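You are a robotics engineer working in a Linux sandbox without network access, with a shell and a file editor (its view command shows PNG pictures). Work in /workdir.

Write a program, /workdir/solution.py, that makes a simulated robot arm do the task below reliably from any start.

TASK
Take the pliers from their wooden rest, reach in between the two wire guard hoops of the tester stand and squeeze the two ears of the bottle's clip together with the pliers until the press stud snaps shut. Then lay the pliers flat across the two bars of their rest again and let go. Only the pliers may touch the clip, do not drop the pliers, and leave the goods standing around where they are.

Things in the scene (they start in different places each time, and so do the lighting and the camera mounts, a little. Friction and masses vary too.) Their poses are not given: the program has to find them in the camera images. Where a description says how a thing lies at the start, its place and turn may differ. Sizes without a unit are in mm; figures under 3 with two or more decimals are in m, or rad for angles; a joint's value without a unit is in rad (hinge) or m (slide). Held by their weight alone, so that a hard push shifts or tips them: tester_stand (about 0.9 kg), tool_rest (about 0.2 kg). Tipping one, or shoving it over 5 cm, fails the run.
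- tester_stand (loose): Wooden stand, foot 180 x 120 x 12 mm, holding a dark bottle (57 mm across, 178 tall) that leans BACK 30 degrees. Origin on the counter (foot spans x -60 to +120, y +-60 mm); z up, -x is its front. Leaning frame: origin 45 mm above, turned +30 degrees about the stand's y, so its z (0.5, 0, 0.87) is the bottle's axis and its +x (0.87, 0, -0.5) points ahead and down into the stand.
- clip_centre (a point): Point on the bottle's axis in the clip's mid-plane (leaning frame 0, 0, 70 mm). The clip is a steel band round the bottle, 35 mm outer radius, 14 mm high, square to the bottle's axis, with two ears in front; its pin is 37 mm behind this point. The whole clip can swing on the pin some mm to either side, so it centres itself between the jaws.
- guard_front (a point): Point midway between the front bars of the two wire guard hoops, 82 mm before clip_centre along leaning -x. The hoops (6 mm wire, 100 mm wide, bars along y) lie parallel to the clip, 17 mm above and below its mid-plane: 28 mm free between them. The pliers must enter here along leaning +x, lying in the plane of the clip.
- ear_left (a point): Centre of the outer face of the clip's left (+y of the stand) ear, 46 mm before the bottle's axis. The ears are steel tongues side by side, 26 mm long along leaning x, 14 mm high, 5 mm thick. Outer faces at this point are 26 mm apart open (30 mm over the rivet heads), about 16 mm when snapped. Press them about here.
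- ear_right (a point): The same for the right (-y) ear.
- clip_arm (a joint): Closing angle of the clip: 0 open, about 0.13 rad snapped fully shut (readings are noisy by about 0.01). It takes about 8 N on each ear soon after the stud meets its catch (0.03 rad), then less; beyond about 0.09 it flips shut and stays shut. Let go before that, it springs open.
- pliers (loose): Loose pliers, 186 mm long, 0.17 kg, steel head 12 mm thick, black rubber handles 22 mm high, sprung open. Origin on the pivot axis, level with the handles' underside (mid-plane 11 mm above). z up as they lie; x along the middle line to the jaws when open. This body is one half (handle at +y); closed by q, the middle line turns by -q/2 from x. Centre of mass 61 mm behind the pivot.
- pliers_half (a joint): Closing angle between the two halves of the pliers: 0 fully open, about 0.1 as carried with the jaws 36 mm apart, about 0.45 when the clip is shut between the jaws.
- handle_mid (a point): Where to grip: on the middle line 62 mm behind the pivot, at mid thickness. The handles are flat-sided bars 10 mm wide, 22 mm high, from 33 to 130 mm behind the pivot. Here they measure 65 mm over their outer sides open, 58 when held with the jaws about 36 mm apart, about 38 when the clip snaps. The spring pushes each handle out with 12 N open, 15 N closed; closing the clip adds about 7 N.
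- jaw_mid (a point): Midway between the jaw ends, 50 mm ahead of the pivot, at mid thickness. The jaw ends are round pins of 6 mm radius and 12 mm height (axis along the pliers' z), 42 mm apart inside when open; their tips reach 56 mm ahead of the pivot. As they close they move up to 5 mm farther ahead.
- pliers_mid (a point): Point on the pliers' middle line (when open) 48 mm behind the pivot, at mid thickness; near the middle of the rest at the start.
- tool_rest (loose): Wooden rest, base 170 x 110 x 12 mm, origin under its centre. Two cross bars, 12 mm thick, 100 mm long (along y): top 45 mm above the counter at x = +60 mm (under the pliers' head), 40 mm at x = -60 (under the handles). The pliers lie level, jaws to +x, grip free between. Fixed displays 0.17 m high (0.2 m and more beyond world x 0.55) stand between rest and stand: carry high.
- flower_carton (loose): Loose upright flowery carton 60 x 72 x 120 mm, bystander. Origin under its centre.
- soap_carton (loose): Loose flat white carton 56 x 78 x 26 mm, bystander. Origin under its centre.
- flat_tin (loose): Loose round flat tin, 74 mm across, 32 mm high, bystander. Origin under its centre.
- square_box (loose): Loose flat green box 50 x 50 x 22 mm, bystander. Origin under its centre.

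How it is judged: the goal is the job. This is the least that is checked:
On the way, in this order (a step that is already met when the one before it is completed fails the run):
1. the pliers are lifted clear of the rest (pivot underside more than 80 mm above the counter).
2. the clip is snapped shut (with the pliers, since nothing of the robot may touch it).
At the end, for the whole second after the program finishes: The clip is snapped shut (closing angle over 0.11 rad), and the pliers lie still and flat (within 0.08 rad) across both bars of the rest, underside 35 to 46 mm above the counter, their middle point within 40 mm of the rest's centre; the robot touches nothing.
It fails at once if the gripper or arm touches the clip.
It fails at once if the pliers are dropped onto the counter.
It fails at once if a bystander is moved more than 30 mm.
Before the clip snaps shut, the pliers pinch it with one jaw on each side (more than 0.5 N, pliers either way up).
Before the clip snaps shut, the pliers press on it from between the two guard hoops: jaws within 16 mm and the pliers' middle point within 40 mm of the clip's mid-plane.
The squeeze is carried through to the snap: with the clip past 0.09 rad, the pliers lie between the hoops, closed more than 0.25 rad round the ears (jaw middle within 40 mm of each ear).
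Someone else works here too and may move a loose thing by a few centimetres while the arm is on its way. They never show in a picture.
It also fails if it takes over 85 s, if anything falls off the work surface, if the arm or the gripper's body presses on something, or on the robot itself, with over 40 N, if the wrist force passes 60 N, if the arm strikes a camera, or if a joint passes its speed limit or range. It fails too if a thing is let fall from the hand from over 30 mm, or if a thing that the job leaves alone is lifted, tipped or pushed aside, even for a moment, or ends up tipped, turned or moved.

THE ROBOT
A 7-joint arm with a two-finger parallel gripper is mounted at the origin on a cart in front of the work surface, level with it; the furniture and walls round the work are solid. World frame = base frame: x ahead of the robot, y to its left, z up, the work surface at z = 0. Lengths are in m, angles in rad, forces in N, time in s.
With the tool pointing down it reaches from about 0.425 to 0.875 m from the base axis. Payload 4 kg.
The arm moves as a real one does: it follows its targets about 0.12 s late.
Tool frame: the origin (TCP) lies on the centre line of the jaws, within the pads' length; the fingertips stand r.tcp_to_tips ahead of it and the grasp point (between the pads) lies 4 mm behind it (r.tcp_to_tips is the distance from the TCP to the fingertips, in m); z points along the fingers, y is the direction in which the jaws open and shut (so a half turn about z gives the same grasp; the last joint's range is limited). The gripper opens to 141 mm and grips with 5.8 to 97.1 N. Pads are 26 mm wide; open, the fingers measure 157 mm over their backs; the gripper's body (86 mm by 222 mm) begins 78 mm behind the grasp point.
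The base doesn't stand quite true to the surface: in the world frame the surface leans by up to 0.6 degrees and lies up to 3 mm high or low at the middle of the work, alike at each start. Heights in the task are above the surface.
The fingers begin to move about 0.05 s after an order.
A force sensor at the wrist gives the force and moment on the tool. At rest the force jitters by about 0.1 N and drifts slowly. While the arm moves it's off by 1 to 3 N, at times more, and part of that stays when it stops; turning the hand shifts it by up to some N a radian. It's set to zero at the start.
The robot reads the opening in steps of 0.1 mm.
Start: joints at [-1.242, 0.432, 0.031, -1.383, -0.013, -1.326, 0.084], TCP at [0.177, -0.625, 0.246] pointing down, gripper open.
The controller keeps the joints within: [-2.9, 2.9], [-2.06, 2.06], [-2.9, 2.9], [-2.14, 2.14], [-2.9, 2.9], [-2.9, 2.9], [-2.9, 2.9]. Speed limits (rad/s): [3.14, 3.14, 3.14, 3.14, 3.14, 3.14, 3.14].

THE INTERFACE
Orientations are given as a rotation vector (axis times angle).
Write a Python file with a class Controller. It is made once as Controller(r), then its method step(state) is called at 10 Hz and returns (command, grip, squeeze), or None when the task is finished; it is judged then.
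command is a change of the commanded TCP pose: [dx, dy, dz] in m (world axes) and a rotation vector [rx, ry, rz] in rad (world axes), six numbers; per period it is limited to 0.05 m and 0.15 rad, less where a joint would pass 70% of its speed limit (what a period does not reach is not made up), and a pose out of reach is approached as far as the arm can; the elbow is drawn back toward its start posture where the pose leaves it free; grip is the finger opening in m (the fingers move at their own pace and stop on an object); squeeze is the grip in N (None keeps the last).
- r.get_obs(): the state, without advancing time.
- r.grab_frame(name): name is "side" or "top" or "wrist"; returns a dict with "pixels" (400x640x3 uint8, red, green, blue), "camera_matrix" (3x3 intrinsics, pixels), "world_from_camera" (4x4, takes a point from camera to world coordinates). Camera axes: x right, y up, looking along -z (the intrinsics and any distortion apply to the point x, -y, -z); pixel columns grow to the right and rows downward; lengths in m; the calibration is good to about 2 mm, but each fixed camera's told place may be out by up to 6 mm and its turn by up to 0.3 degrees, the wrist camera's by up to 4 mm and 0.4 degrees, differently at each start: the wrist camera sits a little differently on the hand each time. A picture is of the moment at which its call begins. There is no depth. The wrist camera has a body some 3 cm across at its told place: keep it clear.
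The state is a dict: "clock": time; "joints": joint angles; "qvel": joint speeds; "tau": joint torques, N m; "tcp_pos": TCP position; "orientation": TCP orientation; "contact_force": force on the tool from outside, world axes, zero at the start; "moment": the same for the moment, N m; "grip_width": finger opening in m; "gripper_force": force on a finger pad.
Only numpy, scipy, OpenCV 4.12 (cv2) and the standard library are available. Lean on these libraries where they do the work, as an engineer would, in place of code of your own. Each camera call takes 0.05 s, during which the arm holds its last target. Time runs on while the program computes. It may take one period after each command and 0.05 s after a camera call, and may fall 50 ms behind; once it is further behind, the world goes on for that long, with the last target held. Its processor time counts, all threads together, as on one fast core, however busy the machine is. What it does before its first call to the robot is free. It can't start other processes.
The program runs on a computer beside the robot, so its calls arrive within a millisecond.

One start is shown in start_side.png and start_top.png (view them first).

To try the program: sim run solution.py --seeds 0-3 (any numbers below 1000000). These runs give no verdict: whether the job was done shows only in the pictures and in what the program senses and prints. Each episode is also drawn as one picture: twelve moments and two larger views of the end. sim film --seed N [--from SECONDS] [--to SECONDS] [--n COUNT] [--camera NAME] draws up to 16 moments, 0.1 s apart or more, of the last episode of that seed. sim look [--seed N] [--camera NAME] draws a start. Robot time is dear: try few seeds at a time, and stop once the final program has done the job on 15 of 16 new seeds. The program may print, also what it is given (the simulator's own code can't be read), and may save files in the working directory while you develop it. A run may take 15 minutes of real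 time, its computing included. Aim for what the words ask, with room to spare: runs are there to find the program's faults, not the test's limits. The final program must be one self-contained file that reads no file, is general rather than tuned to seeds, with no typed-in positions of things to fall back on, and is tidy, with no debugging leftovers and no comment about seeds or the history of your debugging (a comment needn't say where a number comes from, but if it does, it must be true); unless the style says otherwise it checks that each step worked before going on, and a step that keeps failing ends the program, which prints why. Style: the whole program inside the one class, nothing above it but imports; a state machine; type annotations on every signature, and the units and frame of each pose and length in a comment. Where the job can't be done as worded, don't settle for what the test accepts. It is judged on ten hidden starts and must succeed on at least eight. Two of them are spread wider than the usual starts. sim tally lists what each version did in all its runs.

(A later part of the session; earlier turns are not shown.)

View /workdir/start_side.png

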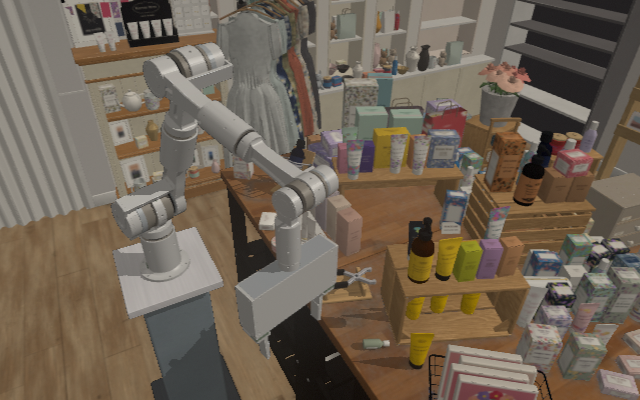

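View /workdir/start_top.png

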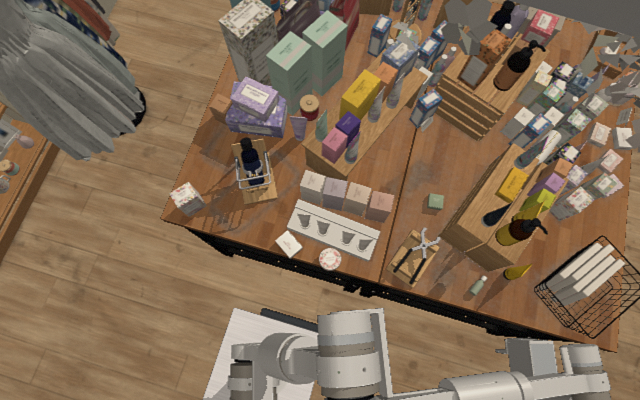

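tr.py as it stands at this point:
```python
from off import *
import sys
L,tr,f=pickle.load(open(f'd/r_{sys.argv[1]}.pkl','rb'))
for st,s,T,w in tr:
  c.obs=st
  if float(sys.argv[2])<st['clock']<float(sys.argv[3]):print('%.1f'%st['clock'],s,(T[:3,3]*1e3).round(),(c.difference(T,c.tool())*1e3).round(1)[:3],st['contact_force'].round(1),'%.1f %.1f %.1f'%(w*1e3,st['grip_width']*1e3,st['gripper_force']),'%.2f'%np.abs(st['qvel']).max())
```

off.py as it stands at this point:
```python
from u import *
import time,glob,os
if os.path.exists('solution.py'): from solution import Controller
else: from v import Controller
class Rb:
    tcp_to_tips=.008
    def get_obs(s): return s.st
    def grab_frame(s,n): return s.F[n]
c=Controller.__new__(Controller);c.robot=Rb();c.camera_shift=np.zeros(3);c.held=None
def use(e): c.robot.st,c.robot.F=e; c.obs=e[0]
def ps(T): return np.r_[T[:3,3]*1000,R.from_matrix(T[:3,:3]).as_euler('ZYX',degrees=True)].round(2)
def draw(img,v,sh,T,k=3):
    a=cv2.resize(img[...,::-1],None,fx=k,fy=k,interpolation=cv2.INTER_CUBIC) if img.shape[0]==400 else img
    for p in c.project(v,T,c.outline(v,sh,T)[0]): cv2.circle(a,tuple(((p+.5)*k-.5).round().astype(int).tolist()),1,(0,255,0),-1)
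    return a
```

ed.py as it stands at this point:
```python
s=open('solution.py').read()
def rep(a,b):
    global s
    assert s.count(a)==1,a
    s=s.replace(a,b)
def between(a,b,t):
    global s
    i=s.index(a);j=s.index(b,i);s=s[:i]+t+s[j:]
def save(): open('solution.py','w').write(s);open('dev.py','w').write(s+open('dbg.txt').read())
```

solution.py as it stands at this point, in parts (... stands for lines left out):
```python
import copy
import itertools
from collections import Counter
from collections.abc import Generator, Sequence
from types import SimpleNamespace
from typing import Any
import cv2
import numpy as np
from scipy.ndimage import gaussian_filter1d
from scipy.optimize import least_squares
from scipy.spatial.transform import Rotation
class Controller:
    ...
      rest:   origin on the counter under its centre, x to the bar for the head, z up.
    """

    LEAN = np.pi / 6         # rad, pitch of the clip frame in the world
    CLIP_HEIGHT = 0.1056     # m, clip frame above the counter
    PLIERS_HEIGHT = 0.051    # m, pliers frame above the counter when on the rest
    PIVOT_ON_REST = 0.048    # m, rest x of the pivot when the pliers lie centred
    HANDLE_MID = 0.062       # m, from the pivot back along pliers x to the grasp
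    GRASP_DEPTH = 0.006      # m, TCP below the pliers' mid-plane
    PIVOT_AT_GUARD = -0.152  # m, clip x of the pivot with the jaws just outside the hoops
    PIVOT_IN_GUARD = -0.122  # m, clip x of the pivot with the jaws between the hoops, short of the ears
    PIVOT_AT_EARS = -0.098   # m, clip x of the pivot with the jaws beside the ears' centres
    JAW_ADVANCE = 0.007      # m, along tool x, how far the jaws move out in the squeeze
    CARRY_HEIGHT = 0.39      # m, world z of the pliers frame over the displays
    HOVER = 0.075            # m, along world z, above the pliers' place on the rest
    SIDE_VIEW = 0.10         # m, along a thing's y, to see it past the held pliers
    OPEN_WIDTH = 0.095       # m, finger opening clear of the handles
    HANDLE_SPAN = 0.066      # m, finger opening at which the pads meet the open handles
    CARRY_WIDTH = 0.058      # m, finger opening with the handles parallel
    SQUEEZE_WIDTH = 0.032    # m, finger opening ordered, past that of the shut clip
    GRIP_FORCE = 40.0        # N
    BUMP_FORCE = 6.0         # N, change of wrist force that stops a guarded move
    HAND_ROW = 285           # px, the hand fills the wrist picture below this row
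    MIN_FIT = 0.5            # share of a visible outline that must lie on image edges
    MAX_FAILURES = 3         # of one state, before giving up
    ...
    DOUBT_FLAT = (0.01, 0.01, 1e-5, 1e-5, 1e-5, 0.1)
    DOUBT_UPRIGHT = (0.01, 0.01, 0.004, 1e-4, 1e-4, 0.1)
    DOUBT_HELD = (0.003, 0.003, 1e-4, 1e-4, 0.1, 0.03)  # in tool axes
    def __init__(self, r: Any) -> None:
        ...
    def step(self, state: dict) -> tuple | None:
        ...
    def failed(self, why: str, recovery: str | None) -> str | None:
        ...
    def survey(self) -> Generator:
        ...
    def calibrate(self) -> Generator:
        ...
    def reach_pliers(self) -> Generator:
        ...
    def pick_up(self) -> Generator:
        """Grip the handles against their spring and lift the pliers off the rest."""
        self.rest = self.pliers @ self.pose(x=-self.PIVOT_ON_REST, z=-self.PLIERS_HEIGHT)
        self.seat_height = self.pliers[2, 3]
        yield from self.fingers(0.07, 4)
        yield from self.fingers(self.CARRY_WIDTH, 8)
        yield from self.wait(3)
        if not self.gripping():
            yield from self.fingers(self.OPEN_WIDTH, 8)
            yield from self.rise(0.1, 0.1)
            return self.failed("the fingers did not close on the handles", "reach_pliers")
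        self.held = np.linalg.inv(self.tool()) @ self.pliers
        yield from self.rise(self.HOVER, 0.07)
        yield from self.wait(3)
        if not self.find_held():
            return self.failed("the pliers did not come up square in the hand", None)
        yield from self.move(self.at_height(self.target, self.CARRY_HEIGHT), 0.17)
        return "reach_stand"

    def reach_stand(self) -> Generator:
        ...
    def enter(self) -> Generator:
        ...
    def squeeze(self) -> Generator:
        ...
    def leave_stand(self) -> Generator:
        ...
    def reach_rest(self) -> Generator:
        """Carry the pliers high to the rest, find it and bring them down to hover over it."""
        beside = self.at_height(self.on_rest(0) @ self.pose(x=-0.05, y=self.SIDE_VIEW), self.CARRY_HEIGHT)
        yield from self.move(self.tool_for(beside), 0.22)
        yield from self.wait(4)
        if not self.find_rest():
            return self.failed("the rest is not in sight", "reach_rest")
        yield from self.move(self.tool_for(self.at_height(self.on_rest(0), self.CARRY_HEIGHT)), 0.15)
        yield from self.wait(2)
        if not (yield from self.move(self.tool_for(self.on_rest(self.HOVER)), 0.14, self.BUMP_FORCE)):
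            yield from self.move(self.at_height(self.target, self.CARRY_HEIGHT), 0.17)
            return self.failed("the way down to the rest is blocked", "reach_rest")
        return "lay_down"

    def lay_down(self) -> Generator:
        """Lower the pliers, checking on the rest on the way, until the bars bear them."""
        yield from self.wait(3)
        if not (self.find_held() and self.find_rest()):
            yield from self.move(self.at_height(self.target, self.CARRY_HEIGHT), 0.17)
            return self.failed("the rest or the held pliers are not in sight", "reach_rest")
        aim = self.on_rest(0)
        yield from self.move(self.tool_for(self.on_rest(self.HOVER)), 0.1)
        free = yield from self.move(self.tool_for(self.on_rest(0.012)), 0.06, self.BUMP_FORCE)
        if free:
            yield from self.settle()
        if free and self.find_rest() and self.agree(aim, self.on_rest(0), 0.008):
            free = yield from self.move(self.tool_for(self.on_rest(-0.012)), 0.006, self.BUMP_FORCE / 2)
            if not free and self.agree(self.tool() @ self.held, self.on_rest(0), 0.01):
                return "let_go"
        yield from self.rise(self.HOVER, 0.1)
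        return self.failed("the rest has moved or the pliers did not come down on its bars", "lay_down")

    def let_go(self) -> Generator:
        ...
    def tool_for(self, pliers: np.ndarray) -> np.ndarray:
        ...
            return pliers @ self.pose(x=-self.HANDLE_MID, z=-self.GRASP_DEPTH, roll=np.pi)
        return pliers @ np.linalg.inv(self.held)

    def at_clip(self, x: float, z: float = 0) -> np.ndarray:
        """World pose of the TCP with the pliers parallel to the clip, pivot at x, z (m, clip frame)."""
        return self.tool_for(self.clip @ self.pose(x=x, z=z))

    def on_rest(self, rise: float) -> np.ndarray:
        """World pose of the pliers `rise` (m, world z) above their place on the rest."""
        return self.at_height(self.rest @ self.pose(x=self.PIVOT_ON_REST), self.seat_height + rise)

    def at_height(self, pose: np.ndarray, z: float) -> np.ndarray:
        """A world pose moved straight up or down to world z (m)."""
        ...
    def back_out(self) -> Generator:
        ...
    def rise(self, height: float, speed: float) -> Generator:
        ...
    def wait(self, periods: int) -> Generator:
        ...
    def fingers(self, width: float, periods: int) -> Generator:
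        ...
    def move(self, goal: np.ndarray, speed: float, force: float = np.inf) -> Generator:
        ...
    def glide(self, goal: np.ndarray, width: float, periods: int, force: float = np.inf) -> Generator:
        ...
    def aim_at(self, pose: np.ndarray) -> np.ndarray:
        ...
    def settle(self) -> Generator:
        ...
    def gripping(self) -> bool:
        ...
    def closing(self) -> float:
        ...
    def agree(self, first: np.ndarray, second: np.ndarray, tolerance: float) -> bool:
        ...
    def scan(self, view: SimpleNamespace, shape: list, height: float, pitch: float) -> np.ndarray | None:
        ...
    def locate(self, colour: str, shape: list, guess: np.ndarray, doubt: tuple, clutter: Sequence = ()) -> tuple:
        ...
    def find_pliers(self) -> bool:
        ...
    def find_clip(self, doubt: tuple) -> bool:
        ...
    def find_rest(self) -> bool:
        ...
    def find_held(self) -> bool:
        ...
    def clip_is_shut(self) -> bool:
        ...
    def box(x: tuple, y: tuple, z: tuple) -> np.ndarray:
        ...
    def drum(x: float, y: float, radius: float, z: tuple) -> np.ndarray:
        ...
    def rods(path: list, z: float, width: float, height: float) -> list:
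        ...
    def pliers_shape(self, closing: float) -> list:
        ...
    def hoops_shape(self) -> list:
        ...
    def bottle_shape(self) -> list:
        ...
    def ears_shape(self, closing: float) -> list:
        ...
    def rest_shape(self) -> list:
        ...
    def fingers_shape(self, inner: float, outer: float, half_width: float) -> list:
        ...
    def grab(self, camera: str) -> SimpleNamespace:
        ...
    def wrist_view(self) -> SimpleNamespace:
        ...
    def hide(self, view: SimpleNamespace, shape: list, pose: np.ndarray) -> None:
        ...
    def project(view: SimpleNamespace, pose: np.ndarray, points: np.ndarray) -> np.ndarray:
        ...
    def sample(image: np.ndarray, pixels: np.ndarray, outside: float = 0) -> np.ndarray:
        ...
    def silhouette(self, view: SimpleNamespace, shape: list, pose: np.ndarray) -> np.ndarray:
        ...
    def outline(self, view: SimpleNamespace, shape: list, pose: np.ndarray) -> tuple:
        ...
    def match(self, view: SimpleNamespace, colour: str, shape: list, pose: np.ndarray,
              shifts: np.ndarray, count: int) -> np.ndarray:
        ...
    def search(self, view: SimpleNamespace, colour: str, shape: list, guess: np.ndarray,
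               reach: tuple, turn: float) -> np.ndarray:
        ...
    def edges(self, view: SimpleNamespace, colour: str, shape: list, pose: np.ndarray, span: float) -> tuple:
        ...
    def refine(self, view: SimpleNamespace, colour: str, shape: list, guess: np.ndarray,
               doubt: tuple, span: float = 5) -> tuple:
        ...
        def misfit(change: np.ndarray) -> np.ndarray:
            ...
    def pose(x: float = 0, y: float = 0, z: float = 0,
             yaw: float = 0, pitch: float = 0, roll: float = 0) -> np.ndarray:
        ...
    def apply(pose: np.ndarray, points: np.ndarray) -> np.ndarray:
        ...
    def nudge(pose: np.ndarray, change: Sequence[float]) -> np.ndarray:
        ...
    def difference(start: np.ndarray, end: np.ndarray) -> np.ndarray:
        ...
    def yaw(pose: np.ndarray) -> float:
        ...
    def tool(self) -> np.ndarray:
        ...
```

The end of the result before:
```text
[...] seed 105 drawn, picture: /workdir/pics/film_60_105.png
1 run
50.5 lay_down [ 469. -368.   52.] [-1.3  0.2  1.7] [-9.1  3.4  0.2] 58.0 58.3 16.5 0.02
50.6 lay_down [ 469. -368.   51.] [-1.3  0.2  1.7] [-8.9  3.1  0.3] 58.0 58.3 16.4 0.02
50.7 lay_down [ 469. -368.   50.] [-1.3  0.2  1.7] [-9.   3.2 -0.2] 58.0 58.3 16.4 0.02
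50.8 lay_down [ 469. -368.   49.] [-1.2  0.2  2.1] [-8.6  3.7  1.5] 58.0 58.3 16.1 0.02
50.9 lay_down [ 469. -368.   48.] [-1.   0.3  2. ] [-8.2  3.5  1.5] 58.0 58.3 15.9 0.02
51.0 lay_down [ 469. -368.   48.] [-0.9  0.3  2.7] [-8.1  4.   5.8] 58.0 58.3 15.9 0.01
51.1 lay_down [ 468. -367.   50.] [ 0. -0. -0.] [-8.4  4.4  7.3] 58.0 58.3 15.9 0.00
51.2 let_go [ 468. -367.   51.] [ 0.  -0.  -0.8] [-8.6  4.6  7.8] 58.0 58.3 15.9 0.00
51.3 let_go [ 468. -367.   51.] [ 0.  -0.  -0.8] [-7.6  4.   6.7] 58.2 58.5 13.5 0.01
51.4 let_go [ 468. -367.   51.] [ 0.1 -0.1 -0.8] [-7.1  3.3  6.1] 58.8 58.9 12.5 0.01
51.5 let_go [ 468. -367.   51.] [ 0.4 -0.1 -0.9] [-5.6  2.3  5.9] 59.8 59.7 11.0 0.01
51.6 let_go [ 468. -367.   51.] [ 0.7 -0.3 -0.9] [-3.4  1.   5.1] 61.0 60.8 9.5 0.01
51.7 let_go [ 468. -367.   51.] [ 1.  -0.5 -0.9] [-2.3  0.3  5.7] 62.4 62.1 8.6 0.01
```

```bash
cd /workdir; python3 tr.py 92703289 30.7 42.5; sim film --seed 105 --from 32.5 --to 42.5 --n 16 --camera wrist
```

```text
30.8 enter [392. 298. 182.] [ 0.4 -0.2  0.2] [-0.  -0.6 -1.7] 58.0 58.3 12.7 0.00
30.9 squeeze [392. 298. 182.] [ 0.5 -0.2  0.2] [-0.1 -0.6 -1.9] 57.9 58.2 12.8 0.00
31.0 squeeze [392. 298. 182.] [ 0.6 -0.2  0.1] [-0.1 -0.7 -1.9] 57.5 57.9 13.1 0.00
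31.1 squeeze [391. 298. 182.] [ 0.7 -0.1  0.1] [-0.2 -0.6 -2. ] 56.8 57.4 13.4 0.00
31.2 squeeze [391. 298. 183.] [ 0.9 -0.  -0.1] [-0.2 -0.6 -2.1] 55.9 56.6 13.7 0.00
31.3 squeeze [391. 298. 183.] [ 1.1  0.  -0.2] [-0.2 -0.4 -1.8] 54.8 55.6 13.9 0.00
31.4 squeeze [391. 298. 183.] [ 1.4  0.1 -0.4] [-0.  -0.6 -1.6] 53.5 54.4 14.1 0.00
31.5 squeeze [390. 298. 183.] [ 1.7  0.2 -0.6] [-0.2 -0.7 -1.5] 52.0 52.9 14.3 0.05
31.6 squeeze [390. 298. 183.] [ 1.9  0.1 -0.9] [-0.4 -0.6 -1.4] 50.4 51.4 14.6 0.01
31.7 squeeze [390. 298. 184.] [ 1.7 -0.2 -1. ] [-0.4 -0.6 -1.7] 48.7 49.7 14.7 0.02
31.8 squeeze [389. 298. 184.] [ 1.5 -0.6 -0.8] [-0.3 -0.6 -2.1] 46.9 47.9 14.8 0.02
31.9 squeeze [389. 298. 184.] [ 1.5 -0.8 -0.5] [-0.2 -0.3 -2.2] 45.0 46.2 15.2 0.03
32.0 squeeze [388. 298. 184.] [ 1.4 -0.6 -0.2] [-0.1 -0.1 -1.7] 43.1 44.3 15.4 0.05
32.1 squeeze [388. 298. 185.] [ 1.4 -0.6 -0.1] [ 0.5 -0.5 -2. ] 41.3 42.5 22.5 0.02
32.2 squeeze [387. 298. 185.] [ 1.4 -0.4 -0.2] [ 1.2  0.7 -3. ] 39.6 41.0 33.8 0.01
32.3 squeeze [387. 298. 185.] [ 1.1 -0.1 -0.1] [ 0.5  0.1 -2.5] 38.0 39.1 19.4 0.02
32.4 squeeze [387. 298. 185.] [ 0.8  0.2 -0. ] [ 0.6  0.3 -2.1] 36.5 37.5 17.4 0.01
32.5 squeeze [386. 298. 185.] [0.5 0.4 0. ] [ 0.1 -0.1 -1.9] 35.2 36.0 15.6 0.02
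32.6 squeeze [386. 298. 186.] [0.1 1.  0.1] [ 0.3  0.  -1.9] 34.1 35.0 17.4 0.01
32.7 squeeze [386. 298. 186.] [0.1 1.  0.1] [ 0.4 -0.1 -2.3] 33.2 34.0 20.2 0.00
32.8 squeeze [386. 298. 186.] [0.2 0.8 0.1] [ 0.2  0.1 -2.1] 32.5 33.3 22.3 0.00
32.9 squeeze [386. 298. 186.] [0.2 0.6 0.1] [ 0.3  0.2 -2. ] 32.1 32.8 23.4 0.01
33.0 squeeze [386. 298. 186.] [0.2 0.4 0.2] [ 0.2 -0.  -2. ] 32.0 32.7 23.9 0.00
33.1 squeeze [386. 298. 186.] [0.2 0.4 0.2] [ 0.2  0.2 -2. ] 32.0 32.5 24.0 0.00
33.2 squeeze [386. 298. 186.] [0.2 0.4 0.1] [ 0.3  0.3 -2.1] 32.0 32.5 24.0 0.00
33.3 squeeze [386. 298. 186.] [0.2 0.4 0.1] [ 0.4  0.3 -1.6] 32.0 32.5 24.0 0.00
33.4 squeeze [386. 298. 186.] [0.2 0.3 0.1] [ 0.2  0.2 -1.7] 32.0 32.5 24.0 0.00
33.5 squeeze [386. 298. 186.] [0.2 0.3 0.1] [ 0.3  0.3 -2. ] 32.0 32.5 24.0 0.00
33.6 squeeze [386. 298. 186.] [0.2 0.3 0.1] [ 0.   0.2 -1.8] 32.0 32.5 24.0 0.00
33.7 squeeze [386. 298. 186.] [0.1 0.3 0.2] [ 0.3  0.2 -1.8] 32.3 32.8 23.3 0.00
33.8 squeeze [386. 298. 186.] [0.  0.2 0.2] [ 0.7 -0.  -2.3] 33.1 33.3 21.6 0.00
33.9 squeeze [386. 298. 185.] [-0.1 -0.1  0.4] [ 0.5  0.1 -2.7] 34.5 34.4 17.0 0.01
34.0 squeeze [387. 298. 185.] [-0.7 -0.5  0.9] [-0.3 -0.3 -1.8] 36.3 35.9 15.0 0.01
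34.1 squeeze [387. 298. 185.] [-1.  -0.9  1.2] [ 0.1 -0.1 -1.7] 38.5 37.9 14.9 0.01
34.2 squeeze [388. 298. 185.] [-1.2 -1.5  1.5] [ 0.3  0.  -2. ] 41.0 40.2 14.8 0.01
34.3 squeeze [388. 298. 184.] [-1.2 -1.7  1.7] [ 0.1  0.  -1.5] 43.6 42.8 14.7 0.02
34.4 squeeze [389. 298. 184.] [-1.  -1.4  1.5] [ 0.3 -0.4 -1.4] 46.4 45.5 14.5 0.02
34.5 squeeze [390. 298. 183.] [-0.7 -1.1  1.2] [ 0.1 -0.4 -1.4] 49.0 48.2 14.4 0.02
34.6 squeeze [390. 298. 183.] [-0.5 -1.   1. ] [ 0.5 -0.4 -1.7] 51.5 50.8 14.2 0.02
34.7 squeeze [391. 298. 183.] [-0.4 -0.9  0.8] [-0.1 -0.1 -1.7] 53.7 53.1 14.0 0.01
34.8 squeeze [391. 298. 183.] [-0.3 -0.7  0.7] [ 0.1 -0.4 -1.9] 55.5 55.1 13.8 0.01
34.9 squeeze [392. 298. 182.] [-0.2 -0.6  0.6] [-0.2 -0.4 -1.7] 56.9 56.6 13.6 0.01
35.0 squeeze [392. 298. 182.] [-0.1 -0.5  0.5] [ 0.  -0.5 -1.7] 57.7 57.6 13.2 0.01
35.1 squeeze [392. 298. 182.] [ 0.  -0.5  0.4] [-0.1 -0.2 -1.8] 58.0 58.2 12.8 0.00
35.2 squeeze [392. 298. 182.] [ 0.1 -0.4  0.4] [-0.3 -0.3 -1.8] 58.0 58.3 12.7 0.00
35.3 squeeze [392. 298. 182.] [ 0.1 -0.4  0.4] [-0.1 -0.5 -1.8] 58.0 58.3 12.7 0.00
35.4 squeeze [392. 298. 182.] [ 0.2 -0.4  0.3] [-0.2 -0.3 -1.7] 58.0 58.3 12.6 0.01
35.5 squeeze [391. 298. 182.] [ 0.7 -0.3  0. ] [-0.  -0.4 -1.7] 58.0 58.3 12.6 0.00
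35.6 squeeze [390. 298. 183.] [ 1.8 -0.1 -0.6] [-0.3 -0.4 -1.7] 58.0 58.3 12.6 0.00
35.8 squeeze [388. 298. 184.] [ 3.7  0.  -1.7] [ 0.1 -0.2 -1.6] 58.0 58.3 12.6 0.00
35.9 squeeze [386. 298. 186.] [ 5.2 -0.5 -2.7] [-0.6 -0.2 -2. ] 58.0 58.3 12.6 0.05
36.0 squeeze [383. 298. 187.] [ 5.8 -1.1 -2.9] [-0.2 -0.3 -2. ] 58.0 58.3 12.6 0.07
36.0 squeeze [379. 297. 190.] [ 5.3 -0.2 -2.7] [ 0.  -0.8 -1.5] 58.0 58.3 12.7 0.08
36.1 squeeze [375. 297. 192.] [ 5.2  0.4 -2.7] [ 0.2 -0.7 -1.8] 58.0 58.3 12.6 0.09
36.2 squeeze [371. 297. 194.] [ 5.2  0.9 -2.7] [ 0.5 -0.2 -0.9] 58.0 58.3 12.7 0.09
36.4 squeeze [366. 296. 197.] [ 5.6  0.8 -2.8] [ 0.1 -0.3 -2.6] 58.0 58.3 12.6 0.09
36.5 squeeze [362. 296. 200.] [ 5.8  0.7 -2.9] [-0.  -0.6 -2.1] 58.0 58.3 12.6 0.09
36.5 squeeze [357. 296. 202.] [ 5.5  0.5 -2.7] [ 0.1 -0.  -2.4] 58.0 58.3 12.6 0.09
36.6 squeeze [353. 295. 205.] [ 5.3  0.4 -2.5] [ 0.5 -0.5 -1.6] 58.0 58.3 12.6 0.09
36.8 squeeze [349. 295. 207.] [ 4.9  0.3 -2.3] [ 0.6 -0.4 -1.7] 58.0 58.3 12.7 0.09
36.9 squeeze [345. 295. 209.] [ 4.4  0.2 -2.1] [ 0.4 -0.7 -1.4] 58.0 58.3 12.7 0.08
37.0 squeeze [342. 294. 211.] [ 3.9  0.1 -1.7] [-0.1 -0.9 -1.9] 58.0 58.3 12.7 0.07
37.0 squeeze [340. 294. 212.] [ 3.3  0.  -1.4] [ 0.2 -0.4 -1.8] 58.0 58.3 12.7 0.06
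37.1 squeeze [338. 294. 214.] [ 2.6 -0.  -1. ] [-0.1 -0.5 -1.6] 58.0 58.3 12.7 0.04
37.2 squeeze [337. 294. 214.] [ 1.8 -0.1 -0.6] [ 0.  -0.5 -1.2] 58.0 58.3 12.7 0.03
37.4 squeeze [336. 294. 214.] [ 1.  -0.2 -0.1] [ 0.2 -0.8 -1.6] 58.0 58.3 12.7 0.01
37.5 squeeze [338. 294. 217.] [-0.8 -0.5 -1.8] [ 0.2 -0.1 -1.8] 58.0 58.3 12.6 0.03
37.5 squeeze [341. 294. 223.] [-4.9 -1.7 -6.2] [-0.1 -0.9 -2.8] 58.0 58.3 12.6 0.11
37.6 squeeze [346. 295. 231.] [-7.  -0.7 -9. ] [-0.1 -0.5 -2.7] 58.0 58.3 12.6 0.20
37.8 squeeze [352. 295. 241.] [-7.8  0.6 -9.6] [-0.4 -1.1 -1.5] 58.0 58.3 12.6 0.25
37.9 squeeze [357. 296. 250.] [-7.2  1.  -8.2] [ 0.5 -0.4 -1.7] 58.0 58.3 12.6 0.25
38.0 squeeze [360. 296. 256.] [-5.2  0.9 -5.2] [ 0.  -0.2 -1.3] 58.0 58.3 12.7 0.20
38.0 squeeze [361. 296. 258.] [-1.4 -0.6 -1.9] [ 0.2  0.  -1.3] 58.0 58.3 12.7 0.11
38.1 squeeze [361. 296. 258.] [ 1.9 -2.8  0.2] [ 0.1 -0.1 -1.4] 58.0 58.3 12.6 0.08
38.2 squeeze [361. 296. 258.] [ 2.5 -3.8  0.4] [ 0.2 -0.8 -1.8] 58.0 58.3 12.6 0.02
38.4 leave_stand [361. 296. 260.] [ 1.4 -1.6 -2.2] [-0.3 -1.  -2.2] 58.0 58.3 12.6 0.04
38.5 leave_stand [361. 296. 268.] [ 0.2  1.1 -7.8] [-1.3  1.1 -3. ] 58.0 58.3 12.7 0.15
38.5 leave_stand [360. 296. 279.] [  2.2   0.1 -12.3] [ 0.7 -0.9 -1.9] 58.0 58.3 12.6 0.31
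38.6 leave_stand [360. 296. 295.] [  1.9   0.6 -15.6] [ 0.3 -0.8 -2.1] 58.0 58.3 12.7 0.42
38.8 leave_stand [359. 296. 312.] [  0.8   2.1 -17.9] [ 0.1 -0.2 -2.3] 58.0 58.3 12.7 0.49
38.9 leave_stand [358. 296. 330.] [  0.7   2.2 -18.8] [-0.2 -2.1 -2.2] 58.0 58.3 12.7 0.52
39.0 leave_stand [357. 296. 347.] [  0.4   2.3 -18.1] [-0.3 -0.5 -1.7] 58.0 58.3 12.7 0.51
39.0 leave_stand [357. 296. 362.] [ -0.2   2.5 -15.9] [-1.4  0.3 -0.8] 58.0 58.3 12.7 0.45
39.1 leave_stand [356. 296. 374.] [ -1.7   3.6 -12.4] [-1.4 -1.  -1.6] 58.0 58.3 12.7 0.37
39.2 leave_stand [356. 296. 381.] [-2.4  3.9 -7.8] [-0.  -1.1 -1.5] 58.0 58.3 12.7 0.28
39.4 leave_stand [356. 296. 384.] [-2.1  2.9 -2.9] [-0.9 -0.2 -0.9] 58.0 58.3 12.7 0.13
39.5 reach_rest [356. 294. 384.] [-2.5  3.6 -0.2] [-1.   0.5 -1.7] 58.0 58.3 12.7 0.05
39.5 reach_rest [357. 288. 384.] [-2.   6.5 -0.1] [-0.5  0.3 -2.2] 58.0 58.3 12.7 0.09
39.6 reach_rest [359. 278. 384.] [-2.  10.8 -0.2] [-0.8  0.7 -2.1] 58.0 58.3 12.7 0.12
39.8 reach_rest [362. 264. 384.] [-2.6 14.5 -0.1] [ 0.4  1.1 -1.4] 58.0 58.3 12.7 0.17
39.9 reach_rest [365. 247. 384.] [-3.  17.9  0.1] [-0.9  0.3 -2. ] 58.0 58.3 12.7 0.20
40.0 reach_rest [369. 226. 384.] [-3.5 21.3  0.2] [-0.5 -0.9 -1. ] 58.0 58.3 12.7 0.23
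40.0 reach_rest [374. 203. 384.] [-4.  24.6  0.3] [-0.3  0.6 -2.4] 58.0 58.3 12.7 0.26
40.1 reach_rest [379. 176. 384.] [-4.2 27.5  0.4] [-0.5  0.2 -2. ] 58.0 58.3 12.7 0.31
40.2 reach_rest [384. 148. 384.] [-4.4 30.   0.4] [-0.8  0.3 -1.9] 58.0 58.3 12.7 0.36
40.4 reach_rest [390. 117. 384.] [-4.8 32.1  0.5] [ 0.1  0.3 -2.5] 58.0 58.3 12.7 0.40
40.5 reach_rest [396.  86. 384.] [-5.  33.5  0.5] [-1.2  0.2 -1.1] 58.0 58.3 12.7 0.44
40.5 reach_rest [403.  53. 384.] [-5.6 33.4  0.2] [ 0.5  0.  -2. ] 58.0 58.3 12.7 0.49
40.6 reach_rest [409.  19. 384.] [-8.4 31.5 -0.3] [-0.5 -0.5 -1.6] 58.0 58.3 12.7 0.52
40.8 reach_rest [416. -14. 384.] [-10.3  30.3  -0.5] [-0.6 -0.9 -1.2] 58.0 58.3 12.7 0.55
40.9 reach_rest [422. -47. 384.] [-10.9  29.7  -0.3] [ 0.9  0.7 -1.3] 58.0 58.3 12.7 0.56
41.0 reach_rest [428. -78. 384.] [-11.7  29.2  -0.3] [-1.5  0.1 -3.1] 58.0 58.3 12.7 0.56
41.0 reach_rest [ 434. -109.  384.] [-11.9  28.   -0.2] [-1.4  0.4 -0.9] 58.0 58.3 12.7 0.58
41.1 reach_rest [ 440. -137.  384.] [-11.7  25.9  -0.2] [-0.4  0.5 -1.9] 58.0 58.3 12.7 0.57
41.2 reach_rest [ 445. -164.  384.] [-10.5  24.3  -0.1] [-0.6 -0.2 -2.4] 58.0 58.3 12.7 0.57
41.4 reach_rest [ 449. -187.  384.] [-8.5 23.  -0.2] [ 0.8  0.1 -1.2] 58.0 58.3 12.7 0.55
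41.5 reach_rest [ 453. -208.  384.] [-8.3 19.  -0.1] [-0.6 -1.1 -2.1] 58.0 58.3 12.7 0.51
41.5 reach_rest [ 457. -225.  384.] [-8.  15.3 -0.1] [-0.4 -0.5 -1.8] 58.0 58.3 12.7 0.45
41.6 reach_rest [ 459. -239.  384.] [-8.5 10.2  0.1] [-0.2 -1.6 -2.7] 58.0 58.3 12.7 0.40
41.8 reach_rest [ 461. -249.  384.] [-8.   6.   0.1] [ 0.6 -0.5 -1.9] 58.0 58.3 12.7 0.33
41.9 reach_rest [ 462. -255.  384.] [-7.2  1.9  0.2] [-0.2 -0.6 -1.6] 58.0 58.3 12.7 0.24
42.0 reach_rest [ 463. -257.  384.] [-4.5 -0.7  0.3] [-0.2 -0.  -2.3] 58.0 58.3 12.7 0.15
42.0 reach_rest [ 463. -257.  384.] [-2.1 -1.4  0.2] [-0.2 -0.3 -2. ] 58.0 58.3 12.7 0.13
42.1 reach_rest [ 463. -257.  384.] [-0.3 -0.4 -0.3] [-0.3 -0.2 -2.3] 58.0 58.3 12.7 0.13
42.2 reach_rest [ 463. -257.  384.] [ 0.9 -0.2 -0.9] [-0.5 -0.2 -2.2] 58.0 58.3 12.7 0.12
42.4 reach_rest [ 463. -257.  384.] [ 1.8 -0.2 -0.7] [-0.3 -0.2 -1.8] 58.0 58.3 12.7 0.12
picture: /workdir/pics/part_3_105.png
```

```bash
cd /workdir; python3 -c "
from off import *
L,tr,f=pickle.load(open('d/r_92703289.pkl','rb'))
for x in f:
  if x[0] in(6,13):print(x[0],ps(x[2]),x[3])
cv2.imwrite('a.png',np.hstack([L[i][1]['wrist']['pixels'] for i in (12,13,15)]))
"; python3 tr.py 92703289 44 50.5
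```

View /workdir/a.png

```text
6 [  2.22  -0.25  -6.07  -0.13   0.13 179.97] 0.9597701149425287
6 [  2.24  -0.25  -6.07  -0.12   0.21 179.98] 0.9538904899135446
6 [  2.22  -0.25  -6.06  -0.13   0.05 179.95] 0.962536023054755
6 [  2.25  -0.24  -6.07  -0.13   0.21 180.  ] 0.9511494252873564
6 [  2.14  -0.25  -6.06  -0.02  -2.24 179.96] 0.804093567251462
13 [  3.17  -0.34  -6.07  -0.26  19.03 179.89] 0.7625698324022346
13 [  3.13  -0.32  -6.07  -0.26  19.09 179.92] 0.7535014005602241
13 [  2.67  -0.3   -6.07  -0.48  16.99 179.82] 0.6544943820224719
13 [  3.06  -0.31  -6.06  -0.27  18.99 179.95] 0.766016713091922
13 [ -1.09  -0.23  -6.05   0.23   2.45 179.97] 0.34782608695652173
44.1 reach_rest [ 472. -369.  325.] [ 0.8 -0.3 17.7] [-1.1  1.3 -1.6] 58.0 58.3 12.7 0.34
44.2 reach_rest [ 472. -369.  306.] [ 0.6 -0.2 21.3] [-0.3 -0.4 -2.1] 58.0 58.3 12.7 0.39
44.3 reach_rest [ 472. -369.  286.] [ 0.2 -0.1 24.8] [-1.1 -0.1 -1.6] 58.0 58.3 12.7 0.41
44.4 reach_rest [ 472. -369.  265.] [ 0.1  0.1 26.2] [-0.2  0.2 -2. ] 58.0 58.3 12.7 0.44
44.5 reach_rest [ 472. -369.  243.] [ 0.1 -0.1 26.8] [ 0.4 -1.  -2.8] 58.0 58.3 12.7 0.45
44.6 reach_rest [ 472. -369.  222.] [ 0.1 -0.3 26.7] [-0.3  0.9 -2.2] 58.0 58.3 12.7 0.45
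44.7 reach_rest [ 472. -369.  202.] [-0.  -0.6 25.9] [-0.  -0.4 -1.7] 58.0 58.3 12.7 0.43
44.8 reach_rest [ 472. -369.  183.] [-0.1 -0.8 24.6] [-0.2  0.  -1.9] 58.0 58.3 12.7 0.41
44.9 reach_rest [ 472. -369.  166.] [ 0.5 -1.4 22.9] [-0.2 -1.3 -0.6] 58.0 58.3 12.8 0.39
45.0 reach_rest [ 472. -369.  152.] [ 0.7 -1.5 20.5] [-0.4  0.3 -0.4] 58.0 58.3 12.6 0.33
45.1 reach_rest [ 472. -369.  140.] [ 0.2 -1.  17.2] [-0.3 -0.1 -1.8] 58.0 58.3 12.7 0.25
45.2 reach_rest [ 472. -369.  131.] [-0.2 -0.3 12.8] [-1.5 -0.7 -2.2] 58.0 58.3 12.7 0.22
45.3 reach_rest [ 472. -369.  126.] [-0.  -0.2  8.3] [-0.3  0.4 -2.6] 58.0 58.3 12.7 0.15
45.4 reach_rest [ 472. -369.  124.] [ 0.2 -0.   3.9] [ 0.3  0.2 -2.4] 58.0 58.3 12.7 0.08
45.5 lay_down [ 472. -369.  124.] [0.5 0.3 1.2] [ 0.   0.1 -2.3] 58.0 58.3 12.7 0.04
45.6 lay_down [ 472. -369.  124.] [0.7 0.1 0.5] [-0.4 -0.2 -1.8] 58.0 58.3 12.7 0.03
45.7 lay_down [ 472. -369.  124.] [ 0.5 -0.1  0. ] [-0.3 -0.2 -1.7] 58.0 58.3 12.7 0.03
46.0 lay_down [ 472. -369.  124.] [ 0.4 -0.3 -0.6] [-0.  -0.8 -1.5] 58.0 58.3 12.7 0.04
46.1 lay_down [ 471. -368.  125.] [-1.3  0.9 -0.8] [-0.4  0.5 -1.8] 58.0 58.3 12.7 0.49
46.2 lay_down [ 471. -368.  125.] [-1.5  1.2 -0.9] [-1.3 -0.1 -1.5] 58.0 58.3 12.7 0.63
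46.3 lay_down [ 470. -368.  125.] [-0.6  0.6 -1.1] [-1.4  0.4 -1.4] 58.0 58.3 13.2 0.87
46.4 lay_down [ 470. -368.  125.] [-1.2  0.7 -1.3] [-2.1  0.2 -0.8] 58.0 58.3 13.6 0.85
46.5 lay_down [ 469. -368.  126.] [-1.4  0.7 -1.6] [-2.4  1.1 -1.8] 58.0 58.3 14.0 0.67
46.6 lay_down [ 469. -368.  126.] [-1.6  0.5 -2. ] [-2.5  1.3 -1.8] 58.0 58.3 14.0 0.38
46.7 lay_down [ 469. -368.  124.] [-1.7  0.5 -0.6] [-3.2  1.4 -1.2] 58.0 58.3 14.2 0.13
46.8 lay_down [ 469. -368.  121.] [-1.8  0.4  2.9] [-3.8  1.  -0.2] 58.0 58.3 14.3 0.03
46.9 lay_down [ 469. -368.  115.] [-1.7  0.5  6.8] [-3.9  0.9 -0.6] 58.0 58.3 14.4 0.04
47.0 lay_down [ 469. -368.  107.] [-1.7  0.1 10. ] [-6.8  2.7  0.1] 58.0 58.3 15.8 0.11
47.1 lay_down [ 469. -368.   99.] [-1.8 -0.1 11.4] [-7.8  2.7 -0.3] 58.0 58.3 15.8 0.14
47.2 lay_down [ 469. -368.   90.] [-1.8 -0.2 12. ] [-7.4  2.4  0.1] 58.0 58.3 15.8 0.16
47.3 lay_down [ 469. -368.   81.] [-1.7 -0.1 11.7] [-7.8  3.1 -0.8] 58.0 58.3 15.8 0.16
47.4 lay_down [ 469. -368.   74.] [-1.7 -0.1 10.7] [-7.6  2.7 -0.1] 58.0 58.3 15.7 0.14
47.5 lay_down [ 469. -368.   68.] [-1.7 -0.1  9. ] [-7.7  2.9 -0.8] 58.0 58.3 15.7 0.12
47.6 lay_down [ 469. -368.   64.] [-1.7 -0.1  6.7] [-7.6  2.8 -0.7] 58.0 58.3 15.6 0.09
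47.7 lay_down [ 469. -368.   63.] [-1.6 -0.   4.1] [-7.1  2.8 -0.5] 58.0 58.3 15.6 0.05
47.8 lay_down [ 469. -368.   63.] [-1.6 -0.   2.4] [-6.7  2.8 -0.6] 58.0 58.3 15.6 0.02
47.9 lay_down [ 469. -368.   63.] [-1.6 -0.   2. ] [-7.   2.6 -0.1] 58.0 58.3 15.6 0.02
48.0 lay_down [ 469. -368.   63.] [-1.6 -0.1  1.8] [-6.9  2.5 -0.5] 58.0 58.3 15.6 0.02
48.1 lay_down [ 469. -368.   63.] [-1.6 -0.1  1.6] [-6.7  2.4 -0.2] 58.0 58.3 15.6 0.02
48.2 lay_down [ 469. -368.   63.] [-1.7 -0.1  1.3] [-6.8  2.2 -0.3] 58.0 58.3 15.6 0.02
48.3 lay_down [ 469. -368.   63.] [-1.7 -0.1  0.8] [-7.5  2.7  0.2] 58.0 58.3 15.9 0.04
48.4 lay_down [ 469. -368.   63.] [-1.6  0.1 -0.5] [-8.3  2.3 -0.1] 58.0 58.3 16.4 0.03
48.5 lay_down [ 469. -368.   63.] [-1.6  0.1 -1.1] [-8.6  2.3 -0.4] 58.0 58.3 16.3 0.02
48.6 lay_down [ 469. -368.   63.] [-1.6  0.1 -1.3] [-8.6  2.4 -0.4] 58.0 58.3 16.3 0.02
48.7 lay_down [ 469. -368.   63.] [-1.6  0.2 -1.5] [-8.2  2.6 -0.4] 58.0 58.3 16.3 0.01
48.8 lay_down [ 469. -368.   63.] [-1.6  0.2 -1.5] [-8.5  2.3 -0.1] 58.0 58.3 16.3 0.01
48.9 lay_down [ 469. -368.   62.] [-1.6  0.2 -1.5] [-8.4  2.6 -0.2] 58.0 58.3 16.3 0.01
49.0 lay_down [ 469. -368.   62.] [-1.5  0.2 -1.5] [-8.3  2.4 -0.3] 58.0 58.3 16.3 0.01
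49.1 lay_down [ 469. -368.   62.] [-1.5  0.2 -1.5] [-8.1  2.1 -0.4] 58.0 58.3 16.2 0.01
49.2 lay_down [ 469. -368.   61.] [-1.5  0.2 -1.3] [-8.1  2.5 -0.5] 58.0 58.3 16.2 0.01
49.3 lay_down [ 469. -368.   61.] [-1.5  0.3 -1.2] [-8.   2.8 -0.6] 58.0 58.3 16.2 0.01
49.4 lay_down [ 469. -368.   61.] [-1.5  0.3 -0.9] [-8.4  2.6 -0.4] 58.0 58.3 16.2 0.01
49.5 lay_down [ 469. -368.   60.] [-1.5  0.3 -0.7] [-8.5  2.6 -0.2] 58.0 58.3 16.3 0.01
49.6 lay_down [ 469. -368.   59.] [-1.5  0.3 -0.4] [-8.5  2.8 -0.1] 58.0 58.3 16.3 0.01
49.7 lay_down [ 469. -368.   59.] [-1.4  0.3 -0.1] [-8.6  3.1 -0. ] 58.0 58.3 16.3 0.01
49.8 lay_down [ 469. -368.   58.] [-1.4  0.3  0.3] [-8.8  3.2 -0.1] 58.0 58.3 16.4 0.01
49.9 lay_down [ 469. -368.   57.] [-1.4  0.3  0.7] [-8.8  3.3  0.3] 58.0 58.3 16.4 0.01
50.0 lay_down [ 469. -368.   56.] [-1.4  0.3  1.1] [-9.1  3.1  0.2] 58.0 58.3 16.4 0.01
50.1 lay_down [ 469. -368.   56.] [-1.4  0.3  1.5] [-9.1  3.3  0.4] 58.0 58.3 16.5 0.01
50.2 lay_down [ 469. -368.   55.] [-1.4  0.2  1.6] [-8.9  3.   0.2] 58.0 58.3 16.5 0.02
50.3 lay_down [ 469. -368.   54.] [-1.4  0.2  1.7] [-9.2  3.5 -0.3] 58.0 58.3 16.5 0.02
50.4 lay_down [ 469. -368.   53.] [-1.3  0.2  1.7] [-8.8  3.4 -0.1] 58.0 58.3 16.4 0.02
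```

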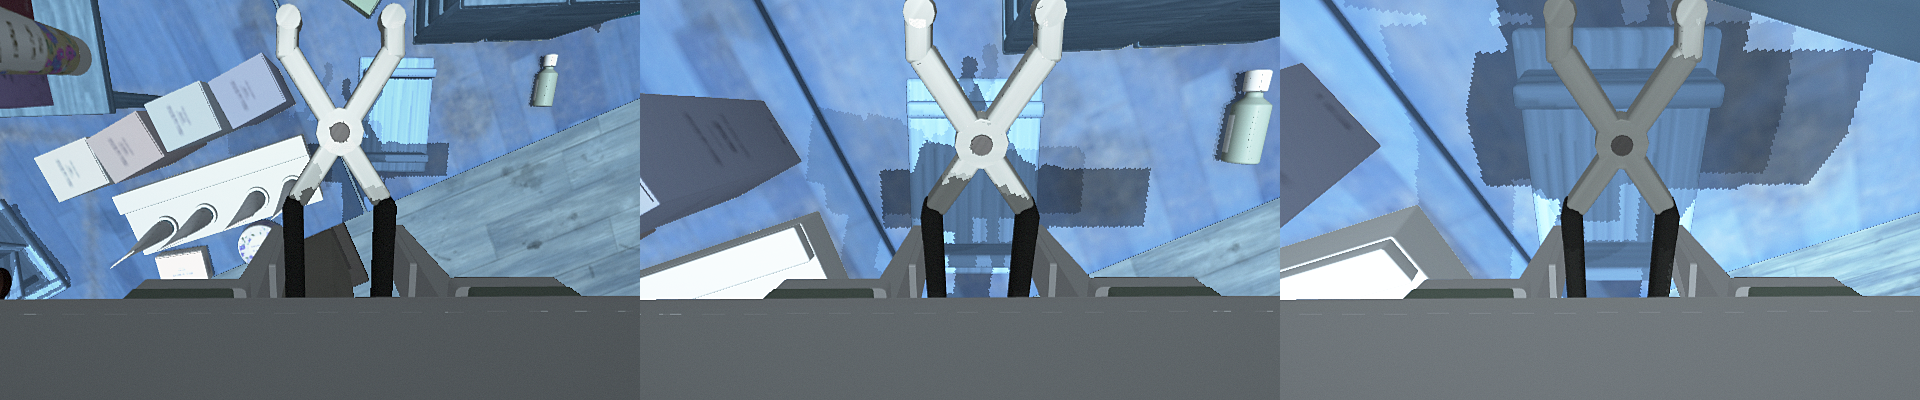

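```bash
cd /workdir; python3 - <<'E'
from ed import *
rep('''    HANDLE_MID =''','''    PIVOT_LAID = 0.036       # m, rest x of the pivot when laid back: the jaws hardly overhang the base
    STAND_OFF = 0.025        # m, back along pliers x, keeps the jaws off the shelf on the way up and down
    HANDLE_MID =''')
rep("self.rest @ self.pose(x=self.PIVOT_ON_REST)","self.rest @ self.pose(x=self.PIVOT_LAID - back)")
rep("def on_rest(self, rise: float)","def on_rest(self, rise: float, back: float = 0)")
rep("`rise` (m, world z) above their place on the rest.","`rise` (m, world z) above and `back` (m, rest x) behind their place.")
rep('''        yield from self.rise(self.HOVER, 0.07)
''','''        yield from self.rise(0.008, 0.02)
        yield from self.move(self.tool_for(self.pliers @ self.pose(x=-self.STAND_OFF, z=self.HOVER)), 0.08)
''')
rep("self.pose(x=-0.05, y=self.SIDE_VIEW)","self.pose(x=-0.04, y=self.SIDE_VIEW)")
rep('''        yield from self.move(self.tool_for(self.at_height(self.on_rest(0), self.CARRY_HEIGHT)), 0.15)
''','''        hover = self.on_rest(self.HOVER, self.STAND_OFF)
        yield from self.move(self.tool_for(self.at_height(hover, self.CARRY_HEIGHT)), 0.15)
''')
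rep("self.tool_for(self.on_rest(self.HOVER)), 0.14","self.tool_for(hover), 0.14")
rep("self.on_rest(self.HOVER)), 0.1)","self.on_rest(self.HOVER, self.STAND_OFF)), 0.1)")
d=open('dbg.txt').read().replace("np.linalg.inv(v.tool)@T if rel else T","np.linalg.inv(v.tool)@T if n=='fing' else T")
d=d.replace("            k=int(","            print({n:round(float(max(np.linalg.norm(t[0]['contact_force']) for t in s.tr if t[1]==n)),1) for n in dict.fromkeys(t[1] for t in s.tr)})\n            k=int(");open('dbg.txt','w').write(d)
save()
E
for s in 105 0; do sim run dev.py --seeds $s | sed 's/ err .*//' | awk '!(($1 $2 $4)==p){print} {p=$1 $2 $4}'; done
```

```text
seed 105: ran (55.47 s, 3.92 s of it while the program computed)
  peaks (forces smoothed over 0.04 s; joint_speed as a share of its limit): {'wrist_N': 6.27, 'joint_speed': 0.2}
  printed:
      0.1 0 survey pliers [ 534.2 -386.5   51.   -24.2   -0.    -0. ] 0.97
      0.1 0 survey stand [541.8 317.3 105.6   3.7  30.   -0. ] 0.94
      4.2 1 calibrate fing [ 1.7  3.  -0.3 -0.   0.   0. ] 0.98
      7.1 2 reach_pliers pliers [ 528.  -391.5   55.2  -23.1    0.    -0. ] 1.00
     10.2 3 reach_pliers pliers [ 528.1 -392.5   56.1  -23.2    0.    -0. ] 0.99
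     12.5 4 reach_pliers pliers [ 528.3 -393.2   55.6  -23.2    0.     0. ] 0.98
     14.2 5 reach_pliers pliers [ 528.3 -393.3   55.5  -23.2    0.     0. ] 0.97
     17.6 6 pick_up held [  2.3  -0.2  -6.1   0.1   0.3 180. ] 0.97
     23.1 7 reach_stand hoops [534.3 310.6 107.6   4.8  30.   -0. ] 0.95
     25.0 8 enter hoops [534.2 310.  106.3   4.7  30.    0. ] 0.99
     29.1 9 enter hoops [534.8 310.2 106.3   4.6  30.    0. ] 0.79
     31.0 10 enter hoops [534.7 310.1 106.3   4.7  30.    0. ] 0.91
    ears shut 0.45 open 0.17
     42.6 12 reach_rest rest [ 486.5 -375.3   -8.8  -23.9    0.     0. ] 0.96
     46.0 13 lay_down held [  2.3  -0.3  -6.1   0.1   0.3 180. ] 0.97
     46.0 14 lay_down rest [ 486.4 -374.8   -6.1  -24.7    0.     0. ] 0.91
     47.9 15 lay_down rest [ 487.  -375.7   -4.3  -24.1    0.     0. ] 0.95
     54.1 16 let_go pliers [ 518.5 -388.9   55.8  -24.2    0.     0. ] 0.99
    The pliers are back on their rest; the clip is shut.
    {'survey': 0.1, 'calibrate': 2.3, 'reach_pliers': 2.3, 'pick_up': 6.8, 'reach_stand': 3.6, 'enter': 3.3, 'squeeze': 3.1, 'leave_stand': 4.1, 'reach_rest': 3.1, 'lay_down': 3.2, 'let_go': 4.8}
    id 92703289 minwidth 0.032535
seed 105 drawn, picture: /workdir/pics/film_61_105.png
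1 run
seed 0: ran (55.73 s, 4.38 s of it while the program computed)
  peaks (forces smoothed over 0.04 s; joint_speed as a share of its limit): {'wrist_N': 6.92, 'joint_speed': 0.18}
  printed:
      0.1 0 survey pliers [ 550.9 -337.7   51.   -13.2   -0.    -0. ] 0.98
      0.1 0 survey stand [611.4 306.7 105.6  11.1  30.   -0. ] 0.91
      4.6 1 calibrate fing [-1.4  0.5 -0.5 -0.   0.   0. ] 1.00
      7.9 2 reach_pliers pliers [ 545.6 -332.8   57.1  -12.7    0.    -0. ] 0.99
     10.9 3 reach_pliers pliers [ 546.2 -334.4   57.   -12.8    0.    -0. ] 0.99
     13.4 4 reach_pliers pliers [ 546.5 -335.7   56.   -12.9    0.     0. ] 0.98
     15.1 5 reach_pliers pliers [ 546.6 -336.1   55.7  -12.9    0.     0. ] 0.96
     18.4 6 pick_up held [   2.3   -0.1   -5.5    0.1    0.2 -180. ] 0.97
     23.6 7 reach_stand hoops [604.1 308.9 104.9  12.2  30.    0. ] 0.92
     25.4 8 enter hoops [604.9 308.3 106.3  12.2  30.    0. ] 0.98
     29.5 9 enter hoops [605.7 307.9 106.3  11.9  30.    0. ] 0.82
     31.4 10 enter hoops [605.8 307.8 106.3  11.9  30.    0. ] 0.83
    ears shut 0.38 open 0.14
     42.8 12 reach_rest rest [ 497.5 -332.5   -2.5   -8.2    0.     0. ] 0.94
     46.1 13 lay_down held [  2.3  -0.1  -5.5   0.1   0.3 180. ] 0.97
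     46.2 14 lay_down rest [ 497.7 -335.1   -2.5   -8.5    0.     0. ] 0.90
     48.1 15 lay_down rest [ 498.1 -336.2   -3.2   -8.2    0.     0. ] 0.87
     54.3 16 let_go pliers [ 532.2 -340.9   57.2   -8.4    0.     0. ] 0.99
    The pliers are back on their rest; the clip is shut.
    {'survey': 0.2, 'calibrate': 3.1, 'reach_pliers': 2.3, 'pick_up': 3.7, 'reach_stand': 3.4, 'enter': 3.5, 'squeeze': 3.6, 'leave_stand': 3.5, 'reach_rest': 3.2, 'lay_down': 6.4, 'let_go': 7.3}
    id 89456635 minwidth 0.032535
seed 0 drawn, picture: /workdir/pics/film_62_0.png
1 run
```

```bash
cd /workdir; python3 tr.py 92703289 14.2 17.2
```

```text
14.2 reach_pliers [ 471. -369.   50.] [ 0.2 -0.2  0.2] [-0.5  0.1  0.3] 95.0 95.0 0.0 0.01
14.4 pick_up [ 471. -369.   50.] [ 0.1 -0.1  0.1] [-0.3 -0.   0.3] 91.3 92.9 0.0 0.01
14.5 pick_up [ 471. -369.   50.] [ 0. -0.  0.] [-0.4 -0.   0.3] 82.5 88.4 0.0 0.01
14.6 pick_up [ 471. -369.   50.] [-0.   0.  -0.1] [-0.7 -0.1 -0.1] 73.7 80.2 0.0 0.01
14.7 pick_up [ 471. -369.   50.] [-0.1  0.1 -0.1] [-0.6  0.  -0. ] 70.0 72.4 0.0 0.01
14.8 pick_up [ 471. -369.   50.] [-0.2  0.1 -0.2] [-0.5  0.1 -0. ] 69.5 69.9 0.0 0.01
14.9 pick_up [ 471. -369.   50.] [-0.2  0.1 -0.2] [-0.7 -0.1  0. ] 68.2 68.7 0.0 0.01
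15.0 pick_up [ 471. -369.   50.] [-0.4  0.1 -0.2] [-0.1 -0.1 -0.1] 66.3 67.1 5.5 0.01
15.1 pick_up [ 471. -369.   50.] [-0.4  0.2 -0.2] [-0.4  0.1  0.6] 64.0 65.2 10.7 0.01
15.2 pick_up [ 471. -369.   50.] [-0.6  0.3 -0.3] [-0.7  0.1  0.2] 61.7 62.9 10.8 0.01
15.3 pick_up [ 471. -369.   50.] [-1.2  0.6 -0.2] [-1.   0.  -0.4] 59.8 60.9 10.8 0.02
15.4 pick_up [ 471. -369.   50.] [-1.7  0.8 -0.2] [-2.   0.3 -0.4] 58.5 59.3 12.2 0.01
15.5 pick_up [ 471. -369.   50.] [-1.9  0.7 -0.2] [-2.9  0.9  0. ] 58.0 58.6 13.5 0.01
15.6 pick_up [ 471. -369.   50.] [-2.   0.7 -0.2] [-4.1  1.4  0.8] 58.0 58.3 14.2 0.01
15.7 pick_up [ 471. -369.   50.] [-2.   0.6 -0.2] [-4.9  2.   1.2] 58.0 58.3 14.3 0.01
15.8 pick_up [ 471. -369.   50.] [-2.   0.6 -0.2] [-5.9  2.4  2.3] 58.0 58.3 14.4 0.00
15.9 pick_up [ 471. -369.   50.] [-1.9  0.6 -1. ] [-5.7  2.4  1.7] 58.0 58.3 14.4 0.00
16.0 pick_up [ 471. -369.   52.] [-1.9  0.6 -3. ] [-6.2  2.9  0. ] 58.0 58.3 14.7 0.01
16.1 pick_up [ 471. -369.   55.] [-1.9  0.7 -5.2] [-5.3  2.1 -1.5] 58.0 58.3 14.5 0.03
16.2 pick_up [ 471. -369.   57.] [-1.9  0.7 -6.5] [-4.5  1.  -2.4] 58.0 58.3 14.3 0.04
16.3 pick_up [ 471. -369.   58.] [-1.6  1.2 -5.4] [-4.6  2.7 -3.2] 58.0 58.3 14.0 0.04
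16.4 pick_up [ 471. -368.   59.] [-0.4  1.2 -4.9] [-4.2  3.3 -2.4] 58.0 58.3 13.5 0.35
16.5 pick_up [ 469. -368.   64.] [ 3.8  1.4 -6.5] [-1.2  1.7 -3.3] 58.0 58.3 12.3 0.07
16.6 pick_up [ 466. -367.   71.] [ 9.4  0.9 -7.6] [ 0.7  2.  -2.7] 58.0 58.3 12.4 0.12
16.7 pick_up [ 463. -365.   81.] [ 8.1 -0.1 -8.8] [-0.9  1.1 -3.3] 58.0 58.3 12.4 0.22
16.8 pick_up [ 459. -363.   91.] [ 7.7 -1.9 -9.3] [-0.2  0.3 -1.9] 58.0 58.3 12.4 0.17
16.9 pick_up [ 455. -362.  101.] [ 7.6 -4.  -9.1] [ 0.1 -0.1 -1.6] 58.0 58.3 12.4 0.18
17.0 pick_up [ 452. -360.  111.] [ 5.5 -5.2 -8.5] [-0.8  0.2 -1.7] 58.0 58.3 12.4 0.19
17.1 pick_up [ 449. -359.  118.] [ 2.7 -5.  -7.2] [-0.5 -0.9 -1.8] 58.0 58.3 12.4 0.19
```

```bash
cd /workdir; python3 - <<'E'
from ed import *
rep('''        yield from self.fingers(self.CARRY_WIDTH, 8)
''','''        yield from self.glide(self.target @ self.pose(x=-self.GRIP_ADVANCE), self.CARRY_WIDTH, 10)
''')
rep("    JAW_ADVANCE =","    GRIP_ADVANCE = 0.004     # m, along tool x, how far the jaws move out as the handles are gripped\n    JAW_ADVANCE =")
save()
E
sim run dev.py --seeds 105 | grep -E "held|ears|\{|seed|pliers are"
```

```text
seed 105: ran (55.99 s, 4.14 s of it while the program computed)
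  peaks (forces smoothed over 0.04 s; joint_speed as a share of its limit): {'wrist_N': 8.76, 'joint_speed': 0.2}
     17.7 6 pick_up held [   2.3   -0.3   -6.     0.1    0.3 -180. ] 0.97 err [-0.3  0.3 -0.   1.1  1.5  0. ]
     17.7 6 pick_up held [   2.3   -0.3   -6.     0.1    0.3 -180. ] 0.97 err [-0.3  0.3 -0.   1.1  1.5  0. ]
     17.7 6 pick_up held [   2.3   -0.3   -6.     0.1    0.2 -180. ] 0.97 err [-0.3  0.3 -0.   1.1  1.5  0. ]
     17.7 6 pick_up held [   2.3   -0.3   -6.     0.1    0.3 -180. ] 0.97 err [-0.3  0.3 -0.   1.1  1.5  0. ]
     17.7 6 pick_up held [   2.1   -0.3   -6.     0.2   -2.3 -180. ] 0.78 err [-0.3  0.3 -0.   1.1  1.5  0. ]
    ears shut 0.46 open 0.14
     46.2 13 lay_down held [   2.3   -0.3   -6.     0.1    0.3 -180. ] 0.97 err [ 0.7 -0.   0.1  0.5 -1.  -0.3]
     46.2 13 lay_down held [  2.3  -0.3  -6.    0.1   0.3 180. ] 0.97 err [ 0.7 -0.   0.1  0.5 -1.  -0.3]
     46.2 13 lay_down held [   2.3   -0.3   -6.     0.1    0.2 -180. ] 0.97 err [ 0.7 -0.   0.1  0.5 -1.  -0.3]
     46.2 13 lay_down held [  2.3  -0.3  -6.    0.1   0.3 180. ] 0.96 err [ 0.7 -0.   0.1  0.5 -1.  -0.3]
     46.2 13 lay_down held [   2.2   -0.3   -6.     0.2   -1.7 -180. ] 0.81 err [ 0.7 -0.   0.1  0.5 -1.  -0.3]
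    The pliers are back on their rest; the clip is shut.
    {'survey': 0.1, 'calibrate': 2.3, 'reach_pliers': 2.3, 'pick_up': 8.4, 'reach_stand': 3.0, 'enter': 3.5, 'squeeze': 3.3, 'leave_stand': 3.7, 'reach_rest': 4.3, 'lay_down': 8.7, 'let_go': 8.4}
seed 105 drawn, picture: /workdir/pics/film_63_105.png
```

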